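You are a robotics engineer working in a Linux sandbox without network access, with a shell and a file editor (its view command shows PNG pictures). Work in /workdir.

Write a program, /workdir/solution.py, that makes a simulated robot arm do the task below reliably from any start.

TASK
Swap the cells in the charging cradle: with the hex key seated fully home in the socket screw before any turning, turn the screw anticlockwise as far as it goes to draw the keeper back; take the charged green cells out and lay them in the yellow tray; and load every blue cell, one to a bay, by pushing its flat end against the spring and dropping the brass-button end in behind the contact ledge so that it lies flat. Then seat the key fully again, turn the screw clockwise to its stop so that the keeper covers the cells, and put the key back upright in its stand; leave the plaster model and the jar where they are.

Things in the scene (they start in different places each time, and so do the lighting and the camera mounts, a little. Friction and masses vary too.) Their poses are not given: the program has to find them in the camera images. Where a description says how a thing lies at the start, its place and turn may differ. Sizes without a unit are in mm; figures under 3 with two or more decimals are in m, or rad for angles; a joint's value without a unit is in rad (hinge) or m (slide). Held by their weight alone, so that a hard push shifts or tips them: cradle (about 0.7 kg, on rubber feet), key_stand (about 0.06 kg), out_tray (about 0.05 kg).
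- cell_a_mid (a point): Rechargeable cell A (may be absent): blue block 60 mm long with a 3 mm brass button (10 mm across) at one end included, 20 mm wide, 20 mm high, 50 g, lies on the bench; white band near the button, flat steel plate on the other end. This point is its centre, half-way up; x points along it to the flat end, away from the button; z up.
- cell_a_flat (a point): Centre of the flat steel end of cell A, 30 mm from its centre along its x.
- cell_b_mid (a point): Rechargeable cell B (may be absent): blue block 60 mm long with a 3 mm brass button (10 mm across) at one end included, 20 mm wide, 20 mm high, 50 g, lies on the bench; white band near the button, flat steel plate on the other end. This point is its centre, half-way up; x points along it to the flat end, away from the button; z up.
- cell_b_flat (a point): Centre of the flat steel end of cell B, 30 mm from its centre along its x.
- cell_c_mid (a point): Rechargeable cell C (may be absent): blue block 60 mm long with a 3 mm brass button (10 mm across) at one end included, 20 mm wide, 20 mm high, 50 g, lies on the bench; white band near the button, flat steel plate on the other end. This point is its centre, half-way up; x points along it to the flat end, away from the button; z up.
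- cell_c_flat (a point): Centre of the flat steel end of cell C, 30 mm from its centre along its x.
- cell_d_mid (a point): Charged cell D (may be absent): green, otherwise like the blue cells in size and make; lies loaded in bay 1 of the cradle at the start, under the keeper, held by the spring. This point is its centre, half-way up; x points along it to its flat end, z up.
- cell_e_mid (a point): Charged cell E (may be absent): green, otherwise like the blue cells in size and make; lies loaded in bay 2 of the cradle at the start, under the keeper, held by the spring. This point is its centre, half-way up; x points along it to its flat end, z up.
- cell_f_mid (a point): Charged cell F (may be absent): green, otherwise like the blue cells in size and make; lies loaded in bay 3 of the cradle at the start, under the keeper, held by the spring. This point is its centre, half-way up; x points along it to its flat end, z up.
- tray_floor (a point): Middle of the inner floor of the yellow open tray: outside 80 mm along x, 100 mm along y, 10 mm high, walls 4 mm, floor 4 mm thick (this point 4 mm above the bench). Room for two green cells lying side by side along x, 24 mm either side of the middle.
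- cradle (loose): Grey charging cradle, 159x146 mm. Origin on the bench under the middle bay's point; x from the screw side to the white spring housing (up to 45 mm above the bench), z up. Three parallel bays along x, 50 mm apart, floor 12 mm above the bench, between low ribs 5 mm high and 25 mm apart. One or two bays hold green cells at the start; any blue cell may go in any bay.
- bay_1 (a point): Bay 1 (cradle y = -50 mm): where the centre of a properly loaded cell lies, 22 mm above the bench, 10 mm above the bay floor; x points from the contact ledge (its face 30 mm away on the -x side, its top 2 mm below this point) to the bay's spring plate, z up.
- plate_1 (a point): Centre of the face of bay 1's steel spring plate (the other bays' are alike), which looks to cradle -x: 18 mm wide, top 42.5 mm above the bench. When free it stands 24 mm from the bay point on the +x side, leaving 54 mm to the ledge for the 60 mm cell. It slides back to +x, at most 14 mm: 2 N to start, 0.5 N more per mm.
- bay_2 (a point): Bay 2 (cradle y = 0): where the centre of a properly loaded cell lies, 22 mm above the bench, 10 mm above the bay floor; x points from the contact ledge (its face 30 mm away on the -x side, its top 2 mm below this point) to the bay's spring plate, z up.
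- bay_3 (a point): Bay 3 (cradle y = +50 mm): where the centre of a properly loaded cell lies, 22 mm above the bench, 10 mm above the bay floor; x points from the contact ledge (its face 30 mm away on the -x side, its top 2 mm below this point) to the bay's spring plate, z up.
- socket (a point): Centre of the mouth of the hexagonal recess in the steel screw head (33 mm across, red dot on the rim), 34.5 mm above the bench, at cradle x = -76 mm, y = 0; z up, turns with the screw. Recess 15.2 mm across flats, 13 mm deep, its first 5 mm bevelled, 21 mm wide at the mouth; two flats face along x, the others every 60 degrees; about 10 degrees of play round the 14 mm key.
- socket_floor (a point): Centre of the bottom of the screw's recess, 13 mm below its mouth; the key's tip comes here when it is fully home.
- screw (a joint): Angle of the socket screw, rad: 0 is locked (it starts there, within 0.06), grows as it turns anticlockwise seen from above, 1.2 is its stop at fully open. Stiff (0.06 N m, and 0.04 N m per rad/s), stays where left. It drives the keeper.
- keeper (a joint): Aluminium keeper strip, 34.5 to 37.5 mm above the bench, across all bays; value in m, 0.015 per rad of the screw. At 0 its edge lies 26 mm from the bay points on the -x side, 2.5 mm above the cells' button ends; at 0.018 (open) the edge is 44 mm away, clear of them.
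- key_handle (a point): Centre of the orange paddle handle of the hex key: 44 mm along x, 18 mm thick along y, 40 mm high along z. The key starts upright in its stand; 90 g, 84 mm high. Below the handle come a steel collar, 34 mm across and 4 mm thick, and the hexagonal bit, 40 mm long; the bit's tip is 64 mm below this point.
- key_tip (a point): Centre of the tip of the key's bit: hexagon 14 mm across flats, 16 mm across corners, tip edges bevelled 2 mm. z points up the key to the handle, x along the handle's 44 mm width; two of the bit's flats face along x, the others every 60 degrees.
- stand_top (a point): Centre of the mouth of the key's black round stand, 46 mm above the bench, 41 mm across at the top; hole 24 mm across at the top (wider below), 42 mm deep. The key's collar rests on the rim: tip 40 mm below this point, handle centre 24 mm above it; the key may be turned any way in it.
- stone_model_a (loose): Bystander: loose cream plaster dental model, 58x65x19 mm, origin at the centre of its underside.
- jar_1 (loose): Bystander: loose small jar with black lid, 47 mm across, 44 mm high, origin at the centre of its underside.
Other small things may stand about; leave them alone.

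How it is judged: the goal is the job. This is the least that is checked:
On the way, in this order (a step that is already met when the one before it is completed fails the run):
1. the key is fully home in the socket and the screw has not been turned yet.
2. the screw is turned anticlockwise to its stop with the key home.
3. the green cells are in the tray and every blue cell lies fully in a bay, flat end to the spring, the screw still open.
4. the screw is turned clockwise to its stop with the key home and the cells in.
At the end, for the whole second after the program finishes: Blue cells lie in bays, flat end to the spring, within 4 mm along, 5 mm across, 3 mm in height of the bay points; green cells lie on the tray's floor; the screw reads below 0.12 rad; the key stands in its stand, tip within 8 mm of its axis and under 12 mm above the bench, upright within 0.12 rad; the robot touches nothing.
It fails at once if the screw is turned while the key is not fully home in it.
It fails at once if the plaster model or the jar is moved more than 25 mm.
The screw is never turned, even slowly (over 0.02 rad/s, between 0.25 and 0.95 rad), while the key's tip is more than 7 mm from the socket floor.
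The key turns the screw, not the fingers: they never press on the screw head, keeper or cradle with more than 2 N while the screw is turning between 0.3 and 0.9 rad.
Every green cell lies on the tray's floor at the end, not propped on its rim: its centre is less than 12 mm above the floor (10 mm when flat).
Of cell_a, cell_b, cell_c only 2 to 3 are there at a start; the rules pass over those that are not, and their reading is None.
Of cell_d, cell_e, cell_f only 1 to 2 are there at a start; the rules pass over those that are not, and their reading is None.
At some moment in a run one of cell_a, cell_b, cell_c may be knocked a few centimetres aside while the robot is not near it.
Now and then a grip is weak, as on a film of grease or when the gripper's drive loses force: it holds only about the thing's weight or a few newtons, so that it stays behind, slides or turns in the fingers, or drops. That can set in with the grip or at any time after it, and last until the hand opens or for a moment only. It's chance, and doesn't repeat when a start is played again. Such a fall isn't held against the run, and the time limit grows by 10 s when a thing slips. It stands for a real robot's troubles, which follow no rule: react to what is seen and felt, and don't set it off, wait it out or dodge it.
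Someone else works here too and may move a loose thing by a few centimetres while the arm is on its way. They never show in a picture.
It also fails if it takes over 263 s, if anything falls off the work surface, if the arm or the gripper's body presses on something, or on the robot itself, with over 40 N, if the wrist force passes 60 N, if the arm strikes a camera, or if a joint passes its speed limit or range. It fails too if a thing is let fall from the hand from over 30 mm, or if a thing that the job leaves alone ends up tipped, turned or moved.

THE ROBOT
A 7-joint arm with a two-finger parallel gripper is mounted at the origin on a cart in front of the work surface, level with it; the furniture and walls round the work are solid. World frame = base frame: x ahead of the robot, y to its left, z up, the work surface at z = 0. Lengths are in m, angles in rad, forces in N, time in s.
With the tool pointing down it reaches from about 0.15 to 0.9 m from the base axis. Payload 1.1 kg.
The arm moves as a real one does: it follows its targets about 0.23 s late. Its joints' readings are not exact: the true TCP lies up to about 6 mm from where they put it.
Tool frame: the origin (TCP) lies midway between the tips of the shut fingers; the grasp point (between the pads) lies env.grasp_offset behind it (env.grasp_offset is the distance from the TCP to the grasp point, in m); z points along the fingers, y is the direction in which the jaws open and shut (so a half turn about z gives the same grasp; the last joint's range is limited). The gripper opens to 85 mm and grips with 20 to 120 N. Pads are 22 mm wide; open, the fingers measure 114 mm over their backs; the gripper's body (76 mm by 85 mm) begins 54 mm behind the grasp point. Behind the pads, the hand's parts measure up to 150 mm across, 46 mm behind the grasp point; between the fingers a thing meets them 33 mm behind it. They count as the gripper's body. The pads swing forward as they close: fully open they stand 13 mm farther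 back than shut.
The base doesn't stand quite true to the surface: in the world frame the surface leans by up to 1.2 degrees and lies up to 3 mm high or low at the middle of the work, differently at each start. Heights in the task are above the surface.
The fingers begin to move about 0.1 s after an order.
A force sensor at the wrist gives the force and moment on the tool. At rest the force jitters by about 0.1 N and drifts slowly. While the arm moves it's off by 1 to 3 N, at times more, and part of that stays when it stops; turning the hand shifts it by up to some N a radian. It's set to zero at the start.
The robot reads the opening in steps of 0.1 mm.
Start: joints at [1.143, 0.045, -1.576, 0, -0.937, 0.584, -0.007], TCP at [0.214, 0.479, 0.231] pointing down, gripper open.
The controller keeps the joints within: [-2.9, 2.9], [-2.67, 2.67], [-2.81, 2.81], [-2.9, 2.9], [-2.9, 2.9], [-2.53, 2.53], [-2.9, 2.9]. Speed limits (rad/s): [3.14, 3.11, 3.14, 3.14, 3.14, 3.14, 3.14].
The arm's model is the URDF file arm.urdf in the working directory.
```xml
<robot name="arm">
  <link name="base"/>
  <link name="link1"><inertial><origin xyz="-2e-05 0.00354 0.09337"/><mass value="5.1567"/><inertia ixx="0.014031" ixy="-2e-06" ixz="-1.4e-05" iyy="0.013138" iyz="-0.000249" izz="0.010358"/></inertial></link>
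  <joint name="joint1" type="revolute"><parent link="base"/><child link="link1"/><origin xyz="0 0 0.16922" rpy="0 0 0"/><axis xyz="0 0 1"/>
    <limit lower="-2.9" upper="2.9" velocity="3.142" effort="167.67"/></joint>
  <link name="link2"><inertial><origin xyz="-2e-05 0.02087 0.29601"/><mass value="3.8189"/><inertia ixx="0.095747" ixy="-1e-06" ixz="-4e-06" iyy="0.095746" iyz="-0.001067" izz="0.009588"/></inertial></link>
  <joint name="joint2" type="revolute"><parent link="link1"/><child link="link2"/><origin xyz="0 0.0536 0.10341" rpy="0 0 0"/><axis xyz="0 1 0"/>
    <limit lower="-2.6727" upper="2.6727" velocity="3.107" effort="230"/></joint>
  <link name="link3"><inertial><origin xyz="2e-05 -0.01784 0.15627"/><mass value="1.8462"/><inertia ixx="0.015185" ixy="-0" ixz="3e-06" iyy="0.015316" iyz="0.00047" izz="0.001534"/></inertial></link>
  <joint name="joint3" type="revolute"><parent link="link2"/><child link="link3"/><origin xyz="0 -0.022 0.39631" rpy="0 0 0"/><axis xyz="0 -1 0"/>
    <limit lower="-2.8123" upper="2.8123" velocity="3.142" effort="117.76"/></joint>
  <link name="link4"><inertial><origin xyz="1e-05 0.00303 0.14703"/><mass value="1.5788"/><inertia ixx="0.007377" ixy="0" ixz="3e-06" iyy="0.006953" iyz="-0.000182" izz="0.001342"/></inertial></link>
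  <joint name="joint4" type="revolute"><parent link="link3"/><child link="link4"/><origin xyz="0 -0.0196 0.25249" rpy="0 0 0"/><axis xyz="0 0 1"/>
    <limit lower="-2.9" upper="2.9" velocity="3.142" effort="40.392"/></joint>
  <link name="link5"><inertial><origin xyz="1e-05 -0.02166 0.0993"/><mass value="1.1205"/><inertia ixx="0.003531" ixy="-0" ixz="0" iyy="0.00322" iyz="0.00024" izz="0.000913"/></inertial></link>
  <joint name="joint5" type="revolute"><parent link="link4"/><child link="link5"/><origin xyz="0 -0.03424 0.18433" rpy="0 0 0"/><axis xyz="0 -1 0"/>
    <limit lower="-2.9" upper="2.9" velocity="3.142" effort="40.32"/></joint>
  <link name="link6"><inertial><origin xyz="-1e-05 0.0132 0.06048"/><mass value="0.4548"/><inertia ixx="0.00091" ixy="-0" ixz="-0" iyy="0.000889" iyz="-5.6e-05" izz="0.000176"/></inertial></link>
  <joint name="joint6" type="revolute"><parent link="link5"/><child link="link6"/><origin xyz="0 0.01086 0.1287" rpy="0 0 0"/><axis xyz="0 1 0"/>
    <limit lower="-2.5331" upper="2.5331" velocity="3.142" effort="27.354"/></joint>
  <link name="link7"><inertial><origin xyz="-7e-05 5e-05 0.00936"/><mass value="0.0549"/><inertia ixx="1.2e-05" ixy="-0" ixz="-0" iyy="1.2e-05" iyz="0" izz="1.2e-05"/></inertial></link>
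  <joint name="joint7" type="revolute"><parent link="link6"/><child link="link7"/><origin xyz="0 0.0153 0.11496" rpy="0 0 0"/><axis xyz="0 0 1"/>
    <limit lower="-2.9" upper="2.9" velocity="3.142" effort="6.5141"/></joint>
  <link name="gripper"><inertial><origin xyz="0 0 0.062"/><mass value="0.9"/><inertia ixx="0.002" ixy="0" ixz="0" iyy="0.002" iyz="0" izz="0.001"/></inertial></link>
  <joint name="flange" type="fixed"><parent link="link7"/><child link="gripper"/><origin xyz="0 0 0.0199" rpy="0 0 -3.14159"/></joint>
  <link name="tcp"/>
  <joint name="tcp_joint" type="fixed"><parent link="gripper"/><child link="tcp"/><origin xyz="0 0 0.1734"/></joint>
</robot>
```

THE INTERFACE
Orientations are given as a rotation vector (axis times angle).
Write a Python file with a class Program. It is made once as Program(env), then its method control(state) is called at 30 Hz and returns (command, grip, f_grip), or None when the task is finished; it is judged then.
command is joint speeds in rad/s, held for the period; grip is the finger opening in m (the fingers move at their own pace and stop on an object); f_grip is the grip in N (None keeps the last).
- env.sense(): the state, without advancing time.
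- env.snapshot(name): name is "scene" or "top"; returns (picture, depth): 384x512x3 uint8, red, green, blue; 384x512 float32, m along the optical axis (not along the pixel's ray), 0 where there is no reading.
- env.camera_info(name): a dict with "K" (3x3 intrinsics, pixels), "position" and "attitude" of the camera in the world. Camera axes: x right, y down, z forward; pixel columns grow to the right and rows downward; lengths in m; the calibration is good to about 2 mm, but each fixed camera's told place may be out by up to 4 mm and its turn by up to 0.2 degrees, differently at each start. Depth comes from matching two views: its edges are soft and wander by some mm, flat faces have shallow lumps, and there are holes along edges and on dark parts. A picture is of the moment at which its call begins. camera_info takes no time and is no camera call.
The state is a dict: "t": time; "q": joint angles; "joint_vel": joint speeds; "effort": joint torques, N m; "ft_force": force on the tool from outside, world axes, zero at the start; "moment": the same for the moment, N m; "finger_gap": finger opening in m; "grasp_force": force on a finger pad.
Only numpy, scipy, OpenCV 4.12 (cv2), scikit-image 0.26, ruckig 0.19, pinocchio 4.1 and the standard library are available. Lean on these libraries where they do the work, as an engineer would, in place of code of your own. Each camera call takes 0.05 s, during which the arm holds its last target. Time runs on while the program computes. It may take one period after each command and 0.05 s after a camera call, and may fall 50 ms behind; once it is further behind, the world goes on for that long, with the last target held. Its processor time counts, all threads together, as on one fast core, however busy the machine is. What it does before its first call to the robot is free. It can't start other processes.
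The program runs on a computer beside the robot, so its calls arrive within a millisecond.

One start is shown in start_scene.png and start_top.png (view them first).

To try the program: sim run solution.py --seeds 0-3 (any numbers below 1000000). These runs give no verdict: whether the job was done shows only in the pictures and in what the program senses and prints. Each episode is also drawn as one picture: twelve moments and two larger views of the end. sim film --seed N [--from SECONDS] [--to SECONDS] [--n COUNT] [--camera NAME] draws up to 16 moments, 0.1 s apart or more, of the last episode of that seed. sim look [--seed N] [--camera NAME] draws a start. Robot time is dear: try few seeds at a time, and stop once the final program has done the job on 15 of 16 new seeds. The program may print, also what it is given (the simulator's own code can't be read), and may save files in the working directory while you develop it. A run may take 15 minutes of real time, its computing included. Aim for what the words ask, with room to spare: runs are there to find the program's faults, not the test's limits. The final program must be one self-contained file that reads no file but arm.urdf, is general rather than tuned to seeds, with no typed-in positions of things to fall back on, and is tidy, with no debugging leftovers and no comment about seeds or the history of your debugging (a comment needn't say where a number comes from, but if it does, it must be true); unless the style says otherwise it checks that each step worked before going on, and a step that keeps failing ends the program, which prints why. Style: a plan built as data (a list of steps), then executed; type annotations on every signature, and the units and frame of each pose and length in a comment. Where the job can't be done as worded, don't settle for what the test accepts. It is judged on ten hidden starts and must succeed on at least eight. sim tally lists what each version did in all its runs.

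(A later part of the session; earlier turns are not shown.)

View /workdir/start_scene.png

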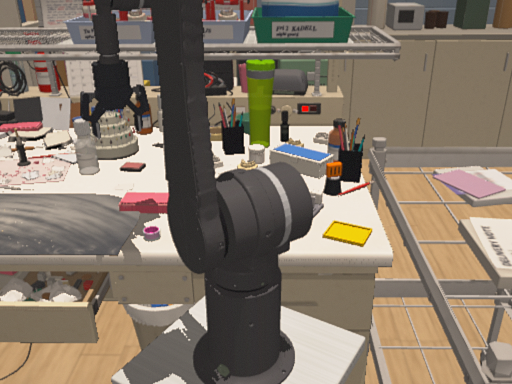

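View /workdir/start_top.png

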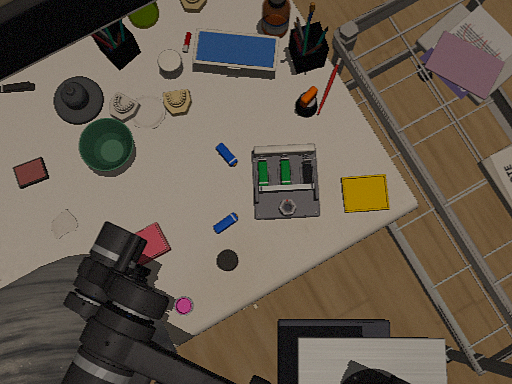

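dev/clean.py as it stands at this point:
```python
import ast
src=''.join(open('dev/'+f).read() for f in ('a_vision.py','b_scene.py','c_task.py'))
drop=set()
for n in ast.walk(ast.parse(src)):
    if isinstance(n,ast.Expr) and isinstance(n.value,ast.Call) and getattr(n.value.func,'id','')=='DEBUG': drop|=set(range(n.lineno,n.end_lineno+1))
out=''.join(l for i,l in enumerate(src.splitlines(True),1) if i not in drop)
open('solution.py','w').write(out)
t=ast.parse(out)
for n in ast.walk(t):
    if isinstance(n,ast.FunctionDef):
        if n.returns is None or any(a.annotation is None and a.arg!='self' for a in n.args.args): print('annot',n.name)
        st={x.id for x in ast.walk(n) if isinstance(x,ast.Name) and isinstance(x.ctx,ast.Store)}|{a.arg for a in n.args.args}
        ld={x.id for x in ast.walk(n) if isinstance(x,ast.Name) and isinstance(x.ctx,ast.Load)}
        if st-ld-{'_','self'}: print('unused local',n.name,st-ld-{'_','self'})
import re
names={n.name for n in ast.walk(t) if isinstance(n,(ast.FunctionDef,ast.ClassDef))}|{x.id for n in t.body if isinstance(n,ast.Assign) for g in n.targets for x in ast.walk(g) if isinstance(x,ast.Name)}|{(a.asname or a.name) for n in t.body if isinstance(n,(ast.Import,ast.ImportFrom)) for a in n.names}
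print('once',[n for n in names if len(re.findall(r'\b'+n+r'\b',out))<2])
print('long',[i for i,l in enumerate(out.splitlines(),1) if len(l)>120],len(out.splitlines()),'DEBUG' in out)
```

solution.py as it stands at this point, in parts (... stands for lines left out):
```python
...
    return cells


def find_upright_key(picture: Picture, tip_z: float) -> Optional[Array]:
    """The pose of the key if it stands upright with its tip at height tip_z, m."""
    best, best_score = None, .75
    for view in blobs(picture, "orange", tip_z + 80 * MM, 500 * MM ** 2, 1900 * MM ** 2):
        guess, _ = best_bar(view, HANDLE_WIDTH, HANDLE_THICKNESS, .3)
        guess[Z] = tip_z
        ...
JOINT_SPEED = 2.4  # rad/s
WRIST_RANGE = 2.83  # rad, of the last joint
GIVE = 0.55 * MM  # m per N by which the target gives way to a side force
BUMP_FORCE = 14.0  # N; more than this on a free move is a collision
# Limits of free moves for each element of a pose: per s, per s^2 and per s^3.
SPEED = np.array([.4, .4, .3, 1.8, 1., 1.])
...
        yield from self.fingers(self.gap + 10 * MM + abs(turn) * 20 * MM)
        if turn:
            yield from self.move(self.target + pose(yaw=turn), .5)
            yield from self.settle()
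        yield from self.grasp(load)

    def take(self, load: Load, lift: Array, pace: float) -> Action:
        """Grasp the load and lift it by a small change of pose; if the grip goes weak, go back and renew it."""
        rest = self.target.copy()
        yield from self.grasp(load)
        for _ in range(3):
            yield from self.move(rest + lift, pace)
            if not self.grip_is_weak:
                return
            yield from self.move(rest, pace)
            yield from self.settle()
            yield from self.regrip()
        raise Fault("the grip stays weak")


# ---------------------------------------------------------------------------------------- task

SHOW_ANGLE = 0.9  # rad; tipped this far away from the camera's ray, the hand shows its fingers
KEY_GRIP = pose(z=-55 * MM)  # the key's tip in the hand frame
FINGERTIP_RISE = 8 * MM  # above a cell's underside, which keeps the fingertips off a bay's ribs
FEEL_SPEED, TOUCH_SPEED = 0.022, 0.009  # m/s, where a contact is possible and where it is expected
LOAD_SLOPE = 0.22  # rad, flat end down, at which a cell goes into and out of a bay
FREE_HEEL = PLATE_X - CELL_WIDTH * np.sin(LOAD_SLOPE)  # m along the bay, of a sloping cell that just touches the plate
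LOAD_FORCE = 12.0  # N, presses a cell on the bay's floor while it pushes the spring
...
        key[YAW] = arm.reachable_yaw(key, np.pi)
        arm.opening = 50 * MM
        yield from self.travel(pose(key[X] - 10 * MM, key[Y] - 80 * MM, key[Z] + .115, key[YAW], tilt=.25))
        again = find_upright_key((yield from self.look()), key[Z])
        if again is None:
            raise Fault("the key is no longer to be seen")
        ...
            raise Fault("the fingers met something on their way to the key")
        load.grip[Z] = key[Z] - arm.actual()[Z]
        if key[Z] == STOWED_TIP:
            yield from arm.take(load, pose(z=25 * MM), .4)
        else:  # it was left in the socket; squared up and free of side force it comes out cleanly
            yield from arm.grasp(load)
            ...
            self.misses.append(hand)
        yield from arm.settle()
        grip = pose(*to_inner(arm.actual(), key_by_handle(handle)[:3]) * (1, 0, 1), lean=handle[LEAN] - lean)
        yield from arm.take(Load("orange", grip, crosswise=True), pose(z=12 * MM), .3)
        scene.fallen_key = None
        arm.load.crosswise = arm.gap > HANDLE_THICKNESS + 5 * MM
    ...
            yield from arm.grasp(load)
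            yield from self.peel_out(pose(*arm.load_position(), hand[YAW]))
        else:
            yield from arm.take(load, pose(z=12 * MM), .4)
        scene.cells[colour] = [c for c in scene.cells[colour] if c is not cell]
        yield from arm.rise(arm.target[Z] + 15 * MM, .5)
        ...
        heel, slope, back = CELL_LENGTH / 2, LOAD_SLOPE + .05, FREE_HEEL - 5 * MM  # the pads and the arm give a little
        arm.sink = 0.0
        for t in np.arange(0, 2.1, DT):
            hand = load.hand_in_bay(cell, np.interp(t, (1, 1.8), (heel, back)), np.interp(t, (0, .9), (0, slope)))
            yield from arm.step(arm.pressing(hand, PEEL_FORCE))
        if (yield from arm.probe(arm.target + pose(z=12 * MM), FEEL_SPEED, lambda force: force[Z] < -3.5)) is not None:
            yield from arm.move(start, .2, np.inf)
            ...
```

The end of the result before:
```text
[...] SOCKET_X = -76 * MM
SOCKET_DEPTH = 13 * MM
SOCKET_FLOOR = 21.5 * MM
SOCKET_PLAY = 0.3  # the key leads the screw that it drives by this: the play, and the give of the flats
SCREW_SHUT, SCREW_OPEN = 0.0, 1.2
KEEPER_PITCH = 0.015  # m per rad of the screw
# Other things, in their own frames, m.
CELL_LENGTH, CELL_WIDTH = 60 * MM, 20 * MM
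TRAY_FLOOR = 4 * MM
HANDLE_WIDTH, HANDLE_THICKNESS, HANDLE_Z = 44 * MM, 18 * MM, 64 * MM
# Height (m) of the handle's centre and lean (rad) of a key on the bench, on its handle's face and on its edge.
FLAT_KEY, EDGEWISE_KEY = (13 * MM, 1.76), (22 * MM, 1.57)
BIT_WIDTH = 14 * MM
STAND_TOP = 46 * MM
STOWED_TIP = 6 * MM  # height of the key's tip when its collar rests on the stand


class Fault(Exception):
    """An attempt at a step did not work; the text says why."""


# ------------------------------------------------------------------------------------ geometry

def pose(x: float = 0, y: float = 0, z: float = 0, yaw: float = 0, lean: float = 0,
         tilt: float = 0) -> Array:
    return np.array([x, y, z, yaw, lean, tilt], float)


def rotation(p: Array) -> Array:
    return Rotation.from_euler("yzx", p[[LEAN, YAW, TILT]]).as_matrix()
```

```bash
cd /workdir; cat > dev/t10.py <<'E'
import glob,pickle,numpy as np,re
import cv2
fs=sorted(glob.glob('dev/old/*.txt')+glob.glob('dev/runs/*.txt'),key=lambda f:f.split('/')[-1])[-12:]
for f in fs:
    try: L=pickle.load(open(f[:-3]+'pkl','rb'))['log']
    except Exception as e: continue
    for m in re.finditer(r'([\d.]+) peeled',open(f).read()):
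        t=float(m.group(1)); R=L[(L[:,0]>t-2.15)&(L[:,0]<t+.6)]
        yaw=R[0,4]; u=np.array([np.cos(yaw),np.sin(yaw)]); R=R[::4]
        print(f[-8:],t)
        print(' tx',' '.join('%5.1f'%v for v in (R[:,1:3]-R[0,7:9])@u*1e3))
        print(' ax',' '.join('%5.1f'%v for v in (R[:,7:9]-R[0,7:9])@u*1e3))
        print(' Fx',' '.join('%5.1f'%v for v in R[:,10:12]@u))
        print(' Fz',' '.join('%5.1f'%v for v in R[:,27]))
E
python dev/t10.py
```

```text
4049.txt 56.8
 tx   0.1   0.5   0.9   1.4   1.9   2.4   3.0   3.3   1.3  -1.2  -3.8  -6.3  -8.9 -11.5 -12.1 -12.1 -12.1 -12.1 -12.1 -12.1 -12.1
 ax   0.0  -0.0  -0.1  -0.4  -0.2   0.0   0.2   0.4   1.2   0.6  -1.2  -2.2  -3.0  -5.7  -8.0  -8.8  -9.9 -10.7 -10.8 -11.9 -13.3
 Fx  -2.2  -0.7   1.3  -2.8  -5.5  -5.7  -5.5  -4.8  -6.1  -5.8  -5.5  -4.5  -3.5  -3.1  -1.7   0.6   0.5   0.8   0.4   0.5   0.4
 Fz   9.3  11.2   1.7   4.7   3.7   3.2   3.5   2.4   3.4   2.4   1.8   1.0   2.9  -1.6  -1.7  -0.4  -0.6  -0.9  -0.4  -0.3  -1.2
4049.txt 73.9
 tx  -0.8   0.3   0.7   1.1   1.6   2.1   2.7   3.3   2.6   0.1  -2.5  -5.1  -7.6 -10.2 -12.1 -12.1 -12.1 -12.1 -12.1 -12.1 -12.1
 ax   0.0  -0.0  -0.1  -0.2  -0.2   0.2   0.3   0.4   0.8   1.2  -0.1  -1.7  -2.8  -3.7  -6.9  -8.4  -9.4 -10.4 -10.8 -11.0 -12.5
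 Fx  -5.4  -5.1   0.8  -1.4  -4.1  -5.8  -5.2  -6.0  -5.7  -6.0  -5.2  -4.7  -3.9  -2.9  -2.1   0.1   0.2   0.8   0.4   0.8   0.4
 Fz  15.1  15.4  -0.4   0.7   3.8   3.3   3.1   2.9   3.5   3.0   1.2   0.8   2.2   0.1  -1.7  -0.6  -0.5  -0.5  -0.5  -0.1  -0.9
4689.txt 55.9
 tx  -0.8   0.3   0.7   1.1   1.6   2.1   2.7   3.3   2.6   0.1  -2.5  -5.0  -7.6 -10.2 -12.1 -12.1 -12.1 -12.1 -12.1 -12.1 -11.7
 ax   0.0   0.0  -0.0  -0.1  -0.0   0.3   0.5   0.7   1.0   1.4   0.5  -0.2  -0.4  -2.4  -6.0  -7.7  -8.7  -9.5 -10.7 -11.0 -11.8
 Fx  -2.5  -2.6  -0.2  -1.2  -4.0  -4.5  -5.0  -5.7  -5.3  -6.3  -2.1  -2.0  -0.5   0.2   0.8   4.8   5.6   5.3   2.9   4.4   3.9
 Fz  10.3  10.2   3.6   2.1   3.4   2.4   2.3   2.8   3.0   3.4  -0.7  -0.2  -1.2  -1.1  -1.0  -0.9  -1.2  -1.6  -3.5  -3.6  -4.2
4689.txt 68.7
 tx  -0.9   0.2   0.6   1.0   1.5   2.0   2.5   3.1   3.3   0.7  -1.9  -4.4  -7.0  -9.5 -12.1 -12.1 -12.1 -12.1 -12.1 -12.1 -12.1
 ax   0.0   0.0   0.0   0.2   0.7   1.5   1.3   1.6   2.0   2.9   2.0   0.4   0.3  -1.9  -5.6  -8.7  -9.5  -9.9 -11.1 -11.9 -13.1
 Fx  -0.5  -0.3  -1.3  -0.5  -1.0  -0.1  -2.9  -2.0  -2.3  -2.5  -2.2  -0.2   0.2   0.3   0.7   1.0   2.8   3.7   0.9   0.5   0.6
 Fz   5.6   6.0   7.8   4.5   1.5  -0.5  -0.4   1.1   0.5   0.9  -2.0  -0.9  -0.8  -0.8  -1.2   0.1   0.7   1.3  -1.2  -0.6  -1.2
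4689.txt 85.9
 tx  -0.9   0.3   0.7   1.1   1.6   2.1   2.7   3.3   2.6   0.1  -2.5  -5.1  -7.6 -10.2 -12.1 -12.1 -12.1 -12.1 -12.1 -12.1 -12.1
 ax   0.0  -0.0  -0.1  -0.1  -0.1   0.3   0.6   0.6   1.0   1.4   0.0  -1.5  -2.5  -3.3  -6.8  -8.5  -9.7 -10.6 -10.9 -11.3 -12.7
 Fx  -5.0  -4.8   0.2  -1.5  -3.8  -5.5  -5.3  -5.7  -6.3  -6.0  -5.3  -4.6  -4.2  -2.6  -1.9   1.1   0.7   0.6   0.0   0.5   0.1
 Fz  13.9  14.0   1.0   1.3   4.0   3.4   2.4   3.3   3.1   3.0   3.0   1.2   2.5   1.5  -0.9  -0.1  -0.1  -0.3  -0.3   0.2  -0.4
4816.txt 54.6
 tx  -0.8   0.2   0.6   1.0   1.5   2.0   2.5   3.1   3.3   0.7  -1.9  -4.4  -7.0  -9.5 -12.1 -12.1 -12.1 -12.1 -12.1 -12.1 -12.1
 ax   0.0  -0.0  -0.0   0.0   0.1   0.4   0.3   0.2   0.3   0.6   0.2  -2.1  -3.2  -4.4  -6.4  -8.2  -8.7  -9.8 -10.4 -10.6 -12.1
 Fx  -2.6  -2.5  -0.2  -2.2  -2.4  -3.1  -4.3  -4.0  -4.4  -5.7  -4.8  -3.2  -3.8  -3.6  -3.3  -1.6   0.1  -0.3  -0.4  -0.1   0.6
 Fz   9.1   8.9   5.9   5.1   6.5   6.6   5.8   5.2   5.8   7.6   4.0   3.4   1.7  -1.8  -1.9  -1.2  -0.5  -0.4  -0.4  -0.6  -0.4
4816.txt 69.8
 tx   0.0   0.4   0.8   1.2   1.7   2.3   2.8   3.3   2.0  -0.6  -3.1  -5.7  -8.3 -10.8 -12.1 -12.1 -12.1 -12.1 -12.1 -12.1 -12.1
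 ax   0.0   0.0  -0.1  -0.0  -0.7  -0.3   0.1   0.1   0.4   0.6  -1.1  -2.4  -2.7  -4.9  -7.2  -8.4  -9.4 -10.5 -10.7 -11.4 -12.8
 Fx  -3.4  -3.7  -1.6  -2.1  -3.3  -4.7  -3.6  -5.9  -6.2  -5.2  -5.2  -4.8  -4.2  -3.3  -2.5  -0.4  -0.1  -0.2  -0.3   0.2   0.3
 Fz   8.8  11.6   4.1   4.2   3.7   4.5   3.8   3.6   4.1   4.0   1.0   0.5   0.6  -1.9  -2.6  -1.2  -0.8  -1.4  -1.2  -1.2  -1.4
2133.txt 56.6
 tx  -0.8   0.2   0.6   1.0   1.5   2.0   2.5   3.1   3.3   0.7  -1.9  -4.4  -7.0  -9.5 -12.1 -12.1 -12.1 -12.1 -12.1 -12.1 -12.1
 ax   0.0  -0.0  -0.0  -0.1  -0.4   0.1   0.3   0.2   0.5   1.2   0.2  -1.5  -2.4  -3.1  -6.2  -8.3  -9.2 -10.3 -10.8 -11.0 -12.3
 Fx  -3.0  -3.1   0.3   1.4  -3.8  -5.5  -5.8  -5.7  -5.9  -7.0  -5.7  -6.0  -5.0  -3.5  -2.6  -0.2  -0.3  -0.5   0.3   0.2  -0.4
 Fz  13.1  13.1   4.0  -2.1   5.9   4.8   2.6   3.9   3.3   3.8   2.6   1.1   2.5   1.6  -1.6  -0.7  -0.5  -0.6  -0.1  -0.6  -1.0
```

```bash
cd /workdir; python - <<'E'
exec(open('dev/ed.py').read())
edit('dev/b_scene.py',[("""            yield from self.move(rest, pace)
            yield from self.settle()
            yield from self.regrip()
""","""            yield from self.settle()
            # The load may have slid down in the fingers, so that it comes to rest early.
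            early = yield from self.lower(rest[Z], FEEL_SPEED)
            yield from self.fingers(self.gap + 10 * MM)
            if early is not None and (yield from self.lower(rest[Z], FEEL_SPEED, back=2 * MM)) is not None:
                raise Fault("the load has shifted in a weak grip")
            yield from self.grasp(load)
"""),
("""    def take(self, load: Load, lift: Array, pace: float) -> Action:
        \"\"\"Grasp the load and lift it by a small change of pose; if the grip goes weak, go back and renew it.\"\"\"
""","""    def take(self, load: Load, lift: float, pace: float) -> Action:
        \"\"\"Grasp the load and raise it by lift, m; if the grip goes weak, put it back and renew the grip.\"\"\"
"""),
("yield from self.move(rest + lift, pace)","yield from self.move(rest + pose(z=lift), pace)"),
("BUMP_FORCE = 14.0","FEEL_SPEED, TOUCH_SPEED = 0.022, 0.009  # m/s, where a contact is possible and where it is expected\nBUMP_FORCE = 14.0")])
edit('dev/c_task.py',[("FEEL_SPEED, TOUCH_SPEED = 0.022, 0.009  # m/s, where a contact is possible and where it is expected\n",""),
("arm.take(load, pose(z=25 * MM), .4)","arm.take(load, 25 * MM, .4)"),
("crosswise=True), pose(z=12 * MM), .3)","crosswise=True), 12 * MM, .3)"),
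("arm.take(load, pose(z=12 * MM), .4)","arm.take(load, 12 * MM, .4)"),
("again = find_upright_key((yield from self.look()), key[Z])","again = find_upright_key((yield from self.look()), key[Z], .5)  # the hand's shadow may lie across it"),
("""            hand = load.hand_in_bay(cell, np.interp(t, (1, 1.8), (heel, back)), np.interp(t, (0, .9), (0, slope)))
""","""            if t > 1 and arm.force() @ rotation(cell)[:, X] < .2:  # for as long as the spring is felt
                heel = max(heel - 19 * MM * DT, back)
            hand = load.hand_in_bay(cell, heel, np.interp(t, (0, .9), (0, slope)))
""")])
edit('dev/a_vision.py',[("def find_upright_key(picture: Picture, tip_z: float) -> Optional[Array]:","def find_upright_key(picture: Picture, tip_z: float, least_score: float = .75) -> Optional[Array]:"),("best, best_score = None, .75\n    for view in blobs(picture, \"orange\", tip_z","best, best_score = None, least_score\n    for view in blobs(picture, \"orange\", tip_z")])
E
python dev/clean.py; sed -n 76,700p solution.py
```

```text
once ['Program', 'annotations']
long [569] 1751 False

def to_outer(p: Array, points: Any) -> Array:
    """Points (m) given in the frame at pose p, in the frame that p is given in."""
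    return np.asarray(points, float) @ rotation(p).T + p[:3]


def to_inner(p: Array, points: Any) -> Array:
    """The inverse of to_outer."""
    return (np.asarray(points, float) - p[:3]) @ rotation(p)


def offset(p: Array, x: float = 0, y: float = 0, z: float = 0, yaw: float = 0) -> Array:
    """The level pose p, moved (m) and turned (rad) in its own frame."""
    return pose(*to_outer(p, (x, y, z)), p[YAW] + yaw)


def wrap(angle: float, period: float = 2 * np.pi, about: float = 0.0) -> float:
    """The angle (rad) that is equal up to whole periods and nearest to about."""
    return (angle - about + period / 2) % period - period / 2 + about


def apart(a: Array, b: Array) -> float:
    """Level distance (m) between two poses or points."""
    return float(np.hypot(*(a[:2] - b[:2])))


def bearing(p: Array) -> float:
    """Direction (rad) of a pose or point from the arm's base."""
    return float(np.arctan2(p[Y], p[X]))


# -------------------------------------------------------------------------------------- models

# Rough colours of faces that look up, as red, green, blue relative to the bench's.
COLOURS = {
    "bench": (1, 1, 1), "white": (1, 1, 1), "deck": (.58, .58, .58), "steel": (.85, .85, .85),
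    "recess": (.38, .38, .38), "black": (.12, .12, .12), "pad": (.6, .6, .6),
    "blue": (.15, .5, 1.2), "green": (.15, .95, .3), "orange": (1.4, .6, .05),
    "yellow": (1.3, 1.1, .05), "brass": (1, .75, .3),
}
# Weights on red, green, blue. The coloured ones are zero on grey, so shadows hardly show in them.
CHANNELS = {"grey": (1 / 3, 1 / 3, 1 / 3), "blue": (-1, 0, 1), "green": (-.9, 1, -.1),
            "orange": (1, 0, -1), "yellow": (.5, .5, -1)}


@dataclass(frozen=True)
class Solid:
    """A convex prism or frustum."""
    corners: Array  # m; the lower ring, then the upper ring, both anticlockwise from above
    colour: str


def box(x: Sequence[float], y: Sequence[float], z: Sequence[float], colour: str) -> Solid:
    """A box from its (low, high) extents in mm."""
    ring = [(x[0], y[0]), (x[1], y[0]), (x[1], y[1]), (x[0], y[1])]
    return Solid(np.array([(*c, h) for h in z for c in ring]) * MM, colour)


def bevelled(solid: Solid, by: float) -> list[Solid]:
    """A box with its upper edges cut off by a length in mm."""
    low, high = solid.corners[:4], solid.corners[4:]
    shoulder = high - (0, 0, by * MM)
    top = high - np.sign(high - high.mean(0)) * (by * MM, by * MM, 0)
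    return [Solid(np.vstack([low, shoulder]), solid.colour), Solid(np.vstack([shoulder, top]), solid.colour)]


def prism(sides: int, across: Sequence[float], z: Sequence[float], colour: str, x: float = 0,
          yaw: float = 0) -> Solid:
    """A regular prism at x with a flat facing yaw (rad); (lower, upper) widths and heights, mm."""
    a = yaw + (np.arange(sides) + .5) * 2 * np.pi / sides
    ring = np.c_[np.cos(a), np.sin(a)] / (2 * np.cos(np.pi / sides))
    rings = [np.c_[ring * w + (x, 0), np.full(sides, h)] for w, h in zip(across, z)]
    return Solid(np.vstack(rings) * MM, colour)


def placed(p: Array, solids: list[Solid]) -> list[Solid]:
    turn = rotation(p).T
    return [Solid(s.corners @ turn + p[:3], s.colour) for s in solids]


# Models list their solids in drawing order, far ones first. Sizes that the task's description
# does not give are estimates.

def cradle_model(screw: float) -> list[Solid]:
    """Cradle frame; screw is the screw's angle, rad."""
    edge = -26 - screw * KEEPER_PITCH / MM
    return [box((-98, 61), (-73, 73), (0, 12), "deck"),
            *[box((-25, 23), (y - 10.5, y + 10.5), (12, 12.1), "black") for y in (-50, 0, 50)],
            box((-34.5, -30), (-62, 62), (12, 20), "black"),
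            box((44.5, 60), (-67, 67), (12, 45), "white"),
            *[box((-62, -26), (y - 4, y + 4), (12, 39), "deck") for y in (-67, 67)],
            box((edge - 12, edge + .5), (-62, 62), (34.5, 37.5), "white"),
            prism(6, (33, 33), (20, 34.5), "steel", -76, screw),
            prism(6, (19, 19), (33, 33.1), "recess", -76, screw)]


SPRINGS = [box((24, 45), (y - 9, y + 9), (12, 43), "steel") for y in (-50, 0, 50)]  # with their plates


def cell_model(colour: str) -> list[Solid]:
    """Cell frame."""
    half = (-9.4, 9.4)  # the edges are rounded
    return [box((-30, -27), (-4.5, 4.5), (-4.5, 4.5), "brass"), box((-27, -22), half, half, colour),
            box((-22, -19), half, half, "white"), box((-19, 29), half, half, colour)]


# Key frame; the stand's and the tray's origins are on the bench under their middles.
KEY = [prism(6, (14, 14), (0, 40), "recess"), prism(12, (34, 34), (40, 44), "steel"),
       *bevelled(box((-21, 21), (-8.3, 8.3), (44.5, 84), "orange"), 2.5)]
HANDLE_STRIPES = [box((x - 1.7, x + 1.7), (8.3, 8.5), (51, 76), "black") for x in (-11, 0, 11)]  # on its +y face
STAND = [prism(16, (49, 41), (0, 46), "black")]
TRAY = [box((-40, 40), (-50, 50), (0, 10), "yellow")]


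def finger_model(gap: float, side: int) -> list[Solid]:
    """Hand frame: the finger on the +y (side 1) or -y (side -1) side at an opening of gap, m."""
    def span(inner: float, outer: float) -> list[float]:
        return sorted(side * (gap / MM / 2 + d) for d in (inner, outer))
    parts = [box((-11, 11), span(0, 6.5), (0, 37.5), "pad"), box((-7, 7), span(6.5, 13), (5.5, 50), "black"),
             box((-14, 14), span(2, 30), (45, 75), "black")]
    return parts if side > 0 else parts[::-1]


GRIPPER_BODY = [box((-20, 20), (-75, 75), (60, 100), "black"), box((-38, 38), (-43, 43), (73, 174), "black")]


# -------------------------------------------------------------------------------------- vision

GRID = 2 * MM  # cell size of plan views; their rows run along x and their columns along y
PLAN_ORIGIN = np.array([0.1, -0.5])  # m; plan views cover the arm's reach ahead of its base
PLAN_SHAPE = (400, 650)
REACH = 0.85  # m from the base axis


def plan_to_bench(index: Any) -> Array:
    """Level position (m) of a plan view's (row, column)."""
    return PLAN_ORIGIN + GRID * np.asarray(index, float)


PLAN_XY = plan_to_bench(np.moveaxis(np.indices(PLAN_SHAPE), 0, -1))
IN_REACH = np.linalg.norm(PLAN_XY, axis=-1) < REACH


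def disc(radius: int) -> Array:
    return cv2.getStructuringElement(cv2.MORPH_ELLIPSE, (2 * radius + 1, 2 * radius + 1))


def grown(mask: Array, radius: int) -> Array:
    return cv2.dilate(mask.astype(np.uint8), disc(radius)) > 0


class Camera:
    """The top camera; it fixes the bench frame from the plane that it sees at the start."""

    def __init__(self, env: Any) -> None:
        self.env = env
        info = env.camera_info("top")
        self.k = np.asarray(info["K"])
        self.turn = Rotation.from_rotvec(info["attitude"]).as_matrix()
        self.position = np.asarray(info["position"], float)  # m
        depth = env.snapshot("top")[1]
        v, u = np.indices(depth.shape)
        self.rays = np.dstack([u, v, np.ones_like(u)]) @ np.linalg.inv(self.k).T  # camera frame
        points = self.points(depth)[::2, ::2].reshape(-1, 3)  # m, still in the world frame
        points = points[(abs(points[:, Z]) < .03) & (np.hypot(*points[:, :2].T) < 1)]
        basis = np.c_[points[:, :2], np.ones(len(points))]
        plane = least_squares(lambda c: basis @ c - points[:, Z], np.zeros(3), lambda c: basis,
                              loss="cauchy", f_scale=5 * MM).x
        # Bench frame in the world frame.
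        self.bench_turn = Rotation.from_rotvec([plane[1], -plane[0], 0]).as_matrix()
        self.bench_origin = np.array([0, 0, plane[2]])  # m
        self.turn = self.bench_turn.T @ self.turn
        self.position = self.bench_turn.T @ (self.position - self.bench_origin)
        self.matrix = self.k @ self.turn.T @ np.c_[np.eye(3), -self.position]

    def points(self, depth: Array) -> Array:
        """The point (m) seen in each pixel, NaN where there is no reading."""
        return np.where(depth > 0, depth, np.nan)[..., None] * self.rays @ self.turn.T + self.position

    def points_at(self, pixels: Array, z: Array) -> Array:
        """The points (m) at heights z (m) on the rays of the pixels in a mask."""
        rays = self.rays[pixels] @ self.turn.T
        return self.position + rays * ((z - self.position[Z]) / rays[:, Z])[:, None]

    def project(self, points: Array) -> Array:
        """Pixels (column, row) of points, m."""
        h = points @ self.matrix[:, :3].T + self.matrix[:, 3]
        return h[..., :2] / h[..., 2:]

    def outline(self, solids: list[Solid]) -> Array:
        """The pixels that the solids cover."""
        covered = np.zeros(self.rays.shape[:2], np.uint8)
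        for solid in solids:
            cv2.fillConvexPoly(covered, cv2.convexHull(np.round(self.project(solid.corners)).astype(np.int32)), 1)
        return covered > 0

    def picture(self, hand: list[Solid]) -> Picture:
        """The mean of two frames; hand is the gripper and its load, which hide what is under them."""
        frames = [self.env.snapshot("top") for _ in range(2)]
        rgb = np.mean([f[0] for f in frames], axis=0, dtype=np.float32)
        points = self.points(np.maximum(frames[0][1], frames[1][1]))
        level = rgb[(abs(points[..., Z]) < 12 * MM) & (np.hypot(points[..., X], points[..., Y]) < REACH)]
        lit = level[level.sum(1) > np.median(level.sum(1))]
        arm = cv2.morphologyEx((points[..., Z] > .14).astype(np.uint8), cv2.MORPH_CLOSE, disc(5))
        return Picture(self, rgb / np.median(lit, axis=0), points, grown((arm > 0) | self.outline(hand), 3))


@dataclass
class Picture:
    camera: Camera
    rgb: Array  # the lit bench is (1, 1, 1)
    points: Array  # m, per pixel
    hidden: Array  # pixels in which the robot, or some other tall thing, hides the work

    def plan(self, image: Array, z: float) -> Array:
        """An image as a plan view that is true for things at height z, m."""
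        grid = np.array([[0, GRID, PLAN_ORIGIN[0]], [GRID, 0, PLAN_ORIGIN[1]], [0, 0, z], [0, 0, 1]])
        return cv2.warpPerspective(image.astype(np.float32), self.camera.matrix @ grid,
                                   PLAN_SHAPE[::-1], flags=cv2.INTER_LINEAR | cv2.WARP_INVERSE_MAP)

    def height_at(self, point: Array) -> float:
        """The height (m) that the depth image reads round the pixel of a point."""
        u, v = np.round(self.camera.project(point)).astype(int)
        return float(np.median(np.nan_to_num(self.points[v - 2:v + 3, u - 2:u + 3, Z])))

    def mask(self, colour: str) -> Array:
        """Pixels of one of the strong colours, lit or in shadow."""
        r, g, b = np.moveaxis(self.rgb, -1, 0)
        if colour == "blue":
            return (b > 1.7 * r + .1) & (b > 1.3 * g)
        if colour == "green":
            return (g > 1.7 * r + .08) & (g > 1.55 * b)
        if colour == "orange":
            return (r > 2.2 * b + .25) & (g > .28 * r) & (g < .66 * r)
        return (g > 2.5 * b + .1) & (g > .68 * r) & (g < 1.1 * r)

    def bare(self) -> Array:
        """Pixels that show nothing but bench, lit or in shadow."""
        grey = self.rgb.mean(-1)
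        even = cv2.morphologyEx(grey, cv2.MORPH_GRADIENT, disc(1)) < .5 * grey
        return (np.ptp(self.rgb, axis=-1) < .2 * grey) & (grey > .35) & even & (abs(self.points[..., Z]) < 14 * MM)


def render(camera: Camera, solids: list[Solid], corner: Array, shape: tuple[int, int]) -> tuple[Array, Array]:
    """Each face's share of each pixel in a window, and each face's rough colour.

    corner is the window's first pixel (column, row). Face 0 is the bench; faces of one colour
    that look the same way count as one.
    """
    fine = 4  # samples per pixel side
    canvas = np.zeros((shape[0] * fine, shape[1] * fine), np.uint8)
    labels = {("bench", 0, 0): 0}
    shades = [1.0]
    for solid in solids:
        n = len(solid.corners) // 2
        uv = np.round(((camera.project(solid.corners) - corner + .5) * fine - .5) * 16).astype(np.int32)
        sides = [[i, (i + 1) % n, n + (i + 1) % n, n + i] for i in range(n)]
        for face in [list(range(n, 2 * n)), list(range(n - 1, -1, -1)), *sides]:
            if cv2.contourArea(uv[face], oriented=True) < 0:
                (ax, ay, az), (bx, by, bz) = (solid.corners[face[1:3]] - solid.corners[face[0]]).tolist()
                nx, ny, nz = ay * bz - az * by, az * bx - ax * bz, ax * by - ay * bx
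                up = max(nz, 0) / (nx * nx + ny * ny + nz * nz) ** .5
                facing = (solid.colour, round(3 * up), 0 if up > .9 else round(np.arctan2(ny, nx) * 2 / np.pi) % 4)
                if facing not in labels:
                    labels[facing] = len(shades)
                    shades.append(.4 + .6 * up)
                cv2.fillConvexPoly(canvas, uv[face], labels[facing], shift=4)
    pixel = (np.arange(canvas.shape[0]) // fine * shape[1])[:, None] + np.arange(canvas.shape[1]) // fine
    counts = np.bincount((pixel * len(labels) + canvas).ravel(), minlength=shape[0] * shape[1] * len(labels))
    colours = [np.multiply(COLOURS[facing[0]], shade) for facing, shade in zip(labels, shades)]
    return counts.reshape(-1, len(labels)).astype(np.float32) / fine ** 2, np.array(colours)


def fit(picture: Picture, model: Callable[[Array], list[Solid]], starts: Sequence[Any], steps: Any,
        channels: Sequence[str], around: Optional[Array] = None, ignore: Optional[Array] = None,
        silhouette: bool = False) -> tuple[Array, float]:
    """Fit a model's parameters to the picture; returns them and the share of contrast explained.

    The best of starts is refined; steps are changes of the parameters that move the model by about
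    half a pixel. The faces' brightness is fitted too, so the lighting does not matter. Only the
    pixels near the points around (m; by default the model) count, less those in ignore. For the
    silhouette of a black thing all that is much lighter counts as one, which hides its shadow.
    """
    camera = picture.camera
    if around is None:
        around = np.vstack([s.corners for s in model(np.asarray(starts[0], float))])
    region = grown(camera.outline([Solid(around, "")]), 4)
    u, v, width, height = cv2.boundingRect(region.astype(np.uint8))
    window = np.s_[v:v + height, u:u + width]
    used = (region if ignore is None else region & ~ignore)[window].ravel()
    if used.sum() < 100:
        return np.asarray(starts[0], float), 0.0
    mix = np.array([CHANNELS[c] for c in channels], np.float32).T
    seen = np.maximum(picture.rgb[window].reshape(-1, 3) @ mix, 0)
    ceiling = .42 if silhouette else np.inf
    if silhouette:
        seen = np.minimum(seen - np.percentile(seen[used], 8) + COLOURS["black"][0], ceiling)

    def detail(values: Array, blur: float) -> Array:
        """Band-pass filter: drops what is finer than blur (pixels) and slow changes of lighting."""
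        image = (values * used[:, None]).reshape(height, width, -1).astype(np.float32)
< truncated lines 304-356 >
...t, -1, kernel / (kernel > 0).sum(), borderType=cv2.BORDER_CONSTANT)
        _, peak, _, (column, row) = cv2.minMaxLoc(score)
        if peak > cover:
            best, cover = pose(*plan_to_bench((u0 + row, v0 + column)), 0, yaw), peak
    return best, cover


def blobs(picture: Picture, colour: str, z: float, least: float, most: float) -> list[Array]:
    """Plan views, for height z (m), of the patches of a colour with areas from least to most, m^2."""
    view = picture.plan(picture.mask(colour), z)
    joined = cv2.morphologyEx((view > .5).astype(np.uint8), cv2.MORPH_CLOSE, disc(2))
    count, labels, stats, centres = cv2.connectedComponentsWithStats(joined)
    return [(labels == i).astype(np.float32) for i in range(1, count)
            if least < stats[i, cv2.CC_STAT_AREA] * GRID ** 2 < most
            and IN_REACH[int(centres[i, 1]), int(centres[i, 0])]]


def fit_level(picture: Picture, solids: list[Solid], starts: Sequence[Array], channel: str,
              yaw_step: float, ignore: Optional[Array] = None) -> tuple[Array, float]:
    """Fit the position and yaw of a thing whose height and lean are those of starts[0]."""
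    def full(p: Array) -> Array:
        return pose(p[0], p[1], starts[0][Z], p[2], starts[0][LEAN], starts[0][TILT])
    found, score = fit(picture, lambda p: placed(full(p), solids), [s[[X, Y, YAW]] for s in starts],
                       (MM, MM, yaw_step), [channel], ignore=ignore)
    return full(found), score


def fit_cradle(picture: Picture, guess: Array, screws: Sequence[float]) -> tuple[Array, float, float]:
    """The cradle's pose near guess, its screw's angle (rad) near one of screws, and the fit's score."""
    things = grown(picture.mask("blue") | picture.mask("green") | picture.mask("orange"), 2)
    p, score = fit(picture, lambda p: placed(pose(p[0], p[1], 0, p[2]), cradle_model(p[3])),
                   [(guess[X], guess[Y], guess[YAW], s) for s in screws], (MM, MM, .012, .07), ["grey"],
                   ignore=things | picture.hidden)
    return pose(p[0], p[1], 0, p[2]), float(p[3]), score


def search_cradle(picture: Picture, yaws: Array) -> Array:
    """A rough pose of the cradle: the best match of its light and dark parts at any of yaws, rad."""
    view = picture.plan(np.minimum(picture.rgb.min(-1), 1), 25 * MM)
    view = cv2.resize(view, None, fx=.5, fy=.5, interpolation=cv2.INTER_AREA)
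    patches = [((-113, 70), (-85, 85), 1), ((-102, 47), (-73, 73), .55), ((-90, -58), (-16, 16), .7),
               ((-46, -26), (-62, 62), .75), *[((-24, 22), (y - 12, y + 12), .15) for y in (-50, 0, 50)]]
    radius, best, match = 70, pose(), -np.inf
    padded = cv2.copyMakeBorder(view, *[radius // 2] * 4, cv2.BORDER_REPLICATE)
    for yaw in yaws:
        kernel = stencil(patches, yaw, radius)[::2, ::2]
        inside = (kernel > 0).astype(np.float32)
        kernel = (kernel - kernel[kernel > 0].mean()) * inside
        product_, total, squares = (cv2.matchTemplate(image, k, cv2.TM_CCORR) for image, k in
                                    ((padded, kernel), (padded, inside), (padded ** 2, inside)))
        score = product_ / np.sqrt(np.maximum(squares - total ** 2 / inside.sum(), 20))
        _, peak, _, (column, row) = cv2.minMaxLoc(score * IN_REACH[::2, ::2])
        if peak > match:
            best, match = pose(*plan_to_bench((2 * row + .5, 2 * column + .5)), 0, yaw), peak
    return best


def find_tray(picture: Picture) -> Optional[Array]:
    views = blobs(picture, "yellow", 8 * MM, 3500 * MM ** 2, 11000 * MM ** 2)
    if not views:
        return None
    (column, row), (first, second), degrees = cv2.minAreaRect(cv2.findNonZero(max(views, key=np.sum)))
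    yaw = -np.radians(degrees) + (0 if first > second else np.pi / 2)
    tray, score = fit_level(picture, TRAY, [pose(*plan_to_bench((row, column)), 0, yaw)], "yellow", .02,
                            grown(picture.mask("green"), 2))
    return tray if score > .6 else None


def band_side(picture: Picture, cell: Array) -> float:
    """Positive if the white band is at the -x end of the cell at this pose, negative if at +x."""
    x, y = np.meshgrid(np.arange(17, 24) * MM, np.arange(-6, 7, 2) * MM)
    whiteness = []
    for end in (-1, 1):
        pixels = picture.camera.project(to_outer(cell, np.dstack([end * x, y, 0 * x + CELL_WIDTH / 2])))
        red = cv2.remap(picture.rgb[..., 0], pixels.astype(np.float32), None, cv2.INTER_LINEAR)
        whiteness.append(np.median(red, axis=0).max())
    return float(whiteness[0] - whiteness[1])


def find_cells(picture: Picture, colour: str, floor: Callable[[Array], float]) -> list[Array]:
    """Poses of the cells of a colour; floor gives the height (m) of what lies under a pose."""
    area = CELL_LENGTH * CELL_WIDTH
    cells = []
    for view in blobs(picture, colour, 25 * MM, .5 * area, 4 * area):
        while True:
            guess, cover = best_bar(view, 56 * MM, CELL_WIDTH, .15)
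            if cover < .55:
                break
            view[(abs(to_inner(guess, np.dstack([PLAN_XY, view]))[..., :2]) < (.032, .012)).all(-1)] = 0
            guess[Z] = floor(guess) + CELL_WIDTH / 2
            guess, _ = fit_level(picture, [box((-28, 28), (-10, 10), (-10, 10), colour)], [guess], colour, .04)
            if band_side(picture, guess) < 0:
                guess[YAW] += np.pi
            starts = [offset(guess, x=x * MM) for x in (-1, -5, -3, 1, 3)]
            cell, score = fit_level(picture, cell_model(colour), starts, colour, .04)
            if score > .5:
                cells.append(cell)
    return cells


def find_upright_key(picture: Picture, tip_z: float, least_score: float = .75) -> Optional[Array]:
    """The pose of the key if it stands upright with its tip at height tip_z, m."""
    best, best_score = None, least_score
    for view in blobs(picture, "orange", tip_z + 80 * MM, 500 * MM ** 2, 1900 * MM ** 2):
        guess, _ = best_bar(view, HANDLE_WIDTH, HANDLE_THICKNESS, .3)
        guess[Z] = tip_z
        key, score = fit_level(picture, KEY[2:], [guess], "orange", .05, picture.hidden)
        if score > best_score:
            best, best_score = key, score
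    return best


def key_by_handle(handle: Array) -> Array:
    """The key's pose, given the pose of the centre of its handle."""
    return pose(*to_outer(handle, (0, 0, -HANDLE_Z)), *handle[YAW:])


def find_fallen_key(picture: Picture, backdrop: list[Solid], floor: Callable[[Array], float]) -> Optional[Array]:
    """The pose of the handle's centre as the key lies on the bench or on the solids backdrop.

    Its yaw points from the tip to the handle; its spin about its own axis is left out.
    floor gives the height (m) of what lies under a pose.
    """
    def model(z: float, p: Array) -> list[Solid]:
        """The handle at height z (m); p holds its x and y (m) and its yaw, lean and spin (rad)."""
        key = key_by_handle(pose(p[0], p[1], z, p[2], p[3]))
        parts = KEY if to_inner(key, eye)[Z] > 0 else KEY[::-1]
        return backdrop + placed(key, placed(pose(yaw=p[4] % np.pi), parts))

    eye, level = picture.camera.position, 25 * MM
    heights = np.nan_to_num(picture.plan(picture.points[..., Z], level), nan=level)
    off_bench = ~(picture.points[..., Z] > -30 * MM) & ~grown(picture.mask("orange"), 3)
    best, best_score = None, .35
    for view in blobs(picture, "orange", level, 500 * MM ** 2, 2800 * MM ** 2):
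        z = max(float(np.median(heights[view > 0])) - 4 * MM, FLAT_KEY[0])
        ray = np.append(PLAN_XY[view > 0].mean(0), level) - eye
        centre = eye + ray * (z - eye[Z]) / ray[Z]
        leans = [lean for lean in (.45, 1, 1.6, 2.2) if HANDLE_Z * np.cos(lean) < z + 15 * MM]  # tip above the bench
        turns = product(np.arange(16) * np.pi / 8, leans, np.arange(4) * np.pi / 4)
        p, score = fit(picture, partial(model, z), [(*centre[:2], *turn) for turn in turns], (MM, MM, .03, .06, .08),
                       ["orange", "grey"], prism(12, (125, 125), (0, 1), "").corners + centre, picture.hidden | off_bench)
        if score > best_score:
            best, best_score = pose(p[0], p[1], z, p[2], p[3]), score
            if floor(best) == 0 and abs(np.sin(p[4])) < .3:
                best[[Z, LEAN]] = EDGEWISE_KEY
            elif floor(best) == 0 and abs(best[LEAN] - FLAT_KEY[1]) < .15:
                best[[Z, LEAN]] = FLAT_KEY
    return best


def find_stand(picture: Picture, near: Array, key: Optional[Array] = None) -> Optional[Array]:
    """The pose of the stand, the round black thing within 80 mm of the pose near; key may stand in it."""
    in_front = grown(picture.camera.outline([] if key is None else placed(key, KEY[1:])), 1)
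    dark = picture.plan((picture.rgb.mean(-1) < .38) & ~picture.hidden, STAND_TOP / 2)
    dark = np.maximum(dark, .6 * picture.plan(in_front, STAND_TOP / 2))
    ring = 1.5 * np.pad(disc(11), 6) - .5 * disc(17)
    match = cv2.filter2D(dark, -1, ring / disc(11).sum())
    _, cover, _, (column, row) = cv2.minMaxLoc(match * (np.linalg.norm(PLAN_XY - near[:2], axis=-1) < .08))
    starts = plan_to_bench((row, column)) + np.array(list(product((0, -5, 5, 10), (0, -5, 5)))) * MM
    around = to_outer(pose(*starts[0]), prism(8, (62, 56), (0, 46), "").corners)
    xy, score = fit(picture, lambda p: placed(pose(*p), STAND), starts, (MM, MM),
                    ["grey"], around, ignore=picture.hidden | in_front, silhouette=True)
    return pose(*xy) if cover > .45 and score > .5 else None


def find_fingertips(picture: Picture, hand: Array) -> Optional[Array]:
    """How far (x, y; m) the shut, tilted fingers are seen from where the pose hand puts them."""
    solids = placed(hand, finger_model(0, -1) + finger_model(0, 1))
    shift = np.zeros(2)
    for reach in (12, 2):  # mm; a wide search, then a close fit
        window = box((-11 - reach, 11 + reach), (0, 13), (-reach, 10 + reach), "")
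        starts = shift + np.array(list(product(np.linspace(-reach, reach, 7 if reach > 2 else 3), repeat=2))) * MM
        shift, score = fit(picture, lambda p: placed(pose(*p), solids), starts, (MM, MM), ["grey"],
                           to_outer(hand + pose(*shift), window.corners), silhouette=True)
    return shift if score > .55 else None


@dataclass
class Load:
    """A thing in the fingers."""
    colour: str  # "blue" or "green" for a cell, "orange" for the key
    grip: Array  # its pose in the hand frame; only x, z and lean can differ from zero
    crosswise: bool = False  # a cell held end to end or the key by its handle's width; grip is then turned to match

    @property
    def is_key(self) -> bool:
        return self.colour == "orange"

    @property
    def width(self) -> float:
        """Between the pads, m; crosswise it is the most, for the key may lie any way round."""
        if self.crosswise:
            return HANDLE_WIDTH if self.is_key else CELL_LENGTH
        return HANDLE_THICKNESS if self.is_key else CELL_WIDTH

    @property
    def force(self) -> float:
        """Of the grip, N; a cell is held by the fingertips, which a hard grip would splay."""
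        return 60.0 if self.is_key else 50.0

    @property
    def solids(self) -> list[Solid]:
        return placed(pose(yaw=self.crosswise * np.pi / 2), KEY if self.is_key else cell_model(self.colour))

    def suits_bay(self) -> bool:
        """Whether the fingers, as they hold a cell, will stay clear of a bay's ribs, keeper and spring plate."""
        x, _, z = to_inner(self.grip, [(-11 * MM, 0, 0), (11 * MM, 0, 0)]).T / MM  # fingertip's corners
        return not self.crosswise and -4 < z.min() < 5 and -4 < x.mean() < 16 and abs(self.grip[LEAN]) < .4

    def hand_for(self, goal: Array) -> Array:
        """The hand pose that puts the load at the untilted pose goal."""
        hand = pose(yaw=goal[YAW], lean=goal[LEAN] - self.grip[LEAN])
        hand[:3] = goal[:3] - rotation(hand) @ self.grip[:3]
        return hand

    def hand_in_bay(self, bay: Array, heel: float, slope: float, rise: float = 0.0) -> Array:
        """The hand pose that puts a cell's heel, the lower edge of its flat end, on a bay's floor.

        heel is its x in the bay's frame and rise its height above the floor, m; slope (rad) lifts the button.
        """
        cell = pose(*to_outer(bay, (heel, 0, rise - CELL_WIDTH / 2)), bay[YAW], slope)
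        cell[:3] = to_outer(cell, (-CELL_LENGTH / 2, 0, CELL_WIDTH / 2))
        return self.hand_for(cell)


def find_grip(picture: Picture, hand: Array, load: Load, ignore: Array) -> Optional[Array]:
    """The pose in the hand frame of the load, seen in the tilted hand at pose hand."""
    centre = np.array([0, 0, HANDLE_Z if load.is_key else 0])  # m, the middle of the coloured part
    coloured = load.solids[2:] + HANDLE_STRIPES * (not load.crosswise) if load.is_key else load.solids

    def grip(p: Array) -> Array:
        turned = pose(lean=p[2])
        return pose(*(np.array([p[0], 0, p[1]]) - to_outer(turned, centre)), lean=p[2])

    def model(p: Array) -> list[Solid]:
        return placed(hand, placed(grip(p), coloured) + finger_model(load.width, 1))

    expected = np.append(to_outer(load.grip, centre)[[X, Z]], load.grip[LEAN])
    steps = np.array([MM, 1.5 * MM, .05])
    found, score = fit(picture, model, [expected], steps, [load.colour], ignore=ignore)
    if score < .62:
        changes = product(np.arange(-24, 25, 8) * MM, np.arange(-24, 9, 8) * MM, (-.6, -.3, 0, .3, .6))
        around = to_outer(hand, box((-55, 55), (-10, 10), (-40, 45), "").corners)
        other, other_score = fit(picture, model, [expected + c for c in changes], steps, [load.colour], around, ignore)
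        if other_score > score or (abs(other - found) > 3 * steps).any():
            found, score = other, other_score
    if score < .5:
        return None
    if not load.is_key:
        found[1] += 2.5 * MM  # a held cell reads this much lower than touch shows it to be
    # What is within the noise of the measurement is known as well or better from how the thing was picked up.
    noise = (3.5 * MM, 5 * MM, .09) if load.is_key else (1.5 * MM, 3.5 * MM, .06)
    trust = 1 if load.crosswise else (0, .5 if load.is_key else 0, 0)
    return grip(expected + (found - expected) * np.where(abs(found - expected) < noise, trust, 1))


# --------------------------------------------------------------------------------------- scene

@dataclass
class Scene:
    """What was last seen of the work."""
    picture: Picture
    cradle: Array
    screw: float  # rad
    cradle_slid: bool = False  # since the survey before
    tray: Optional[Array] = None
    stand: Optional[Array] = None
    key: Optional[Array] = None  # if it stands upright
    fallen_key: Optional[Array] = None  # pose of its handle's centre, if it does not
    cells: dict[str, list[Array]] = field(default_factory=dict)  # poses, by colour
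    heights: Array = field(default_factory=lambda: np.zeros(PLAN_SHAPE))  # plan view, m
```

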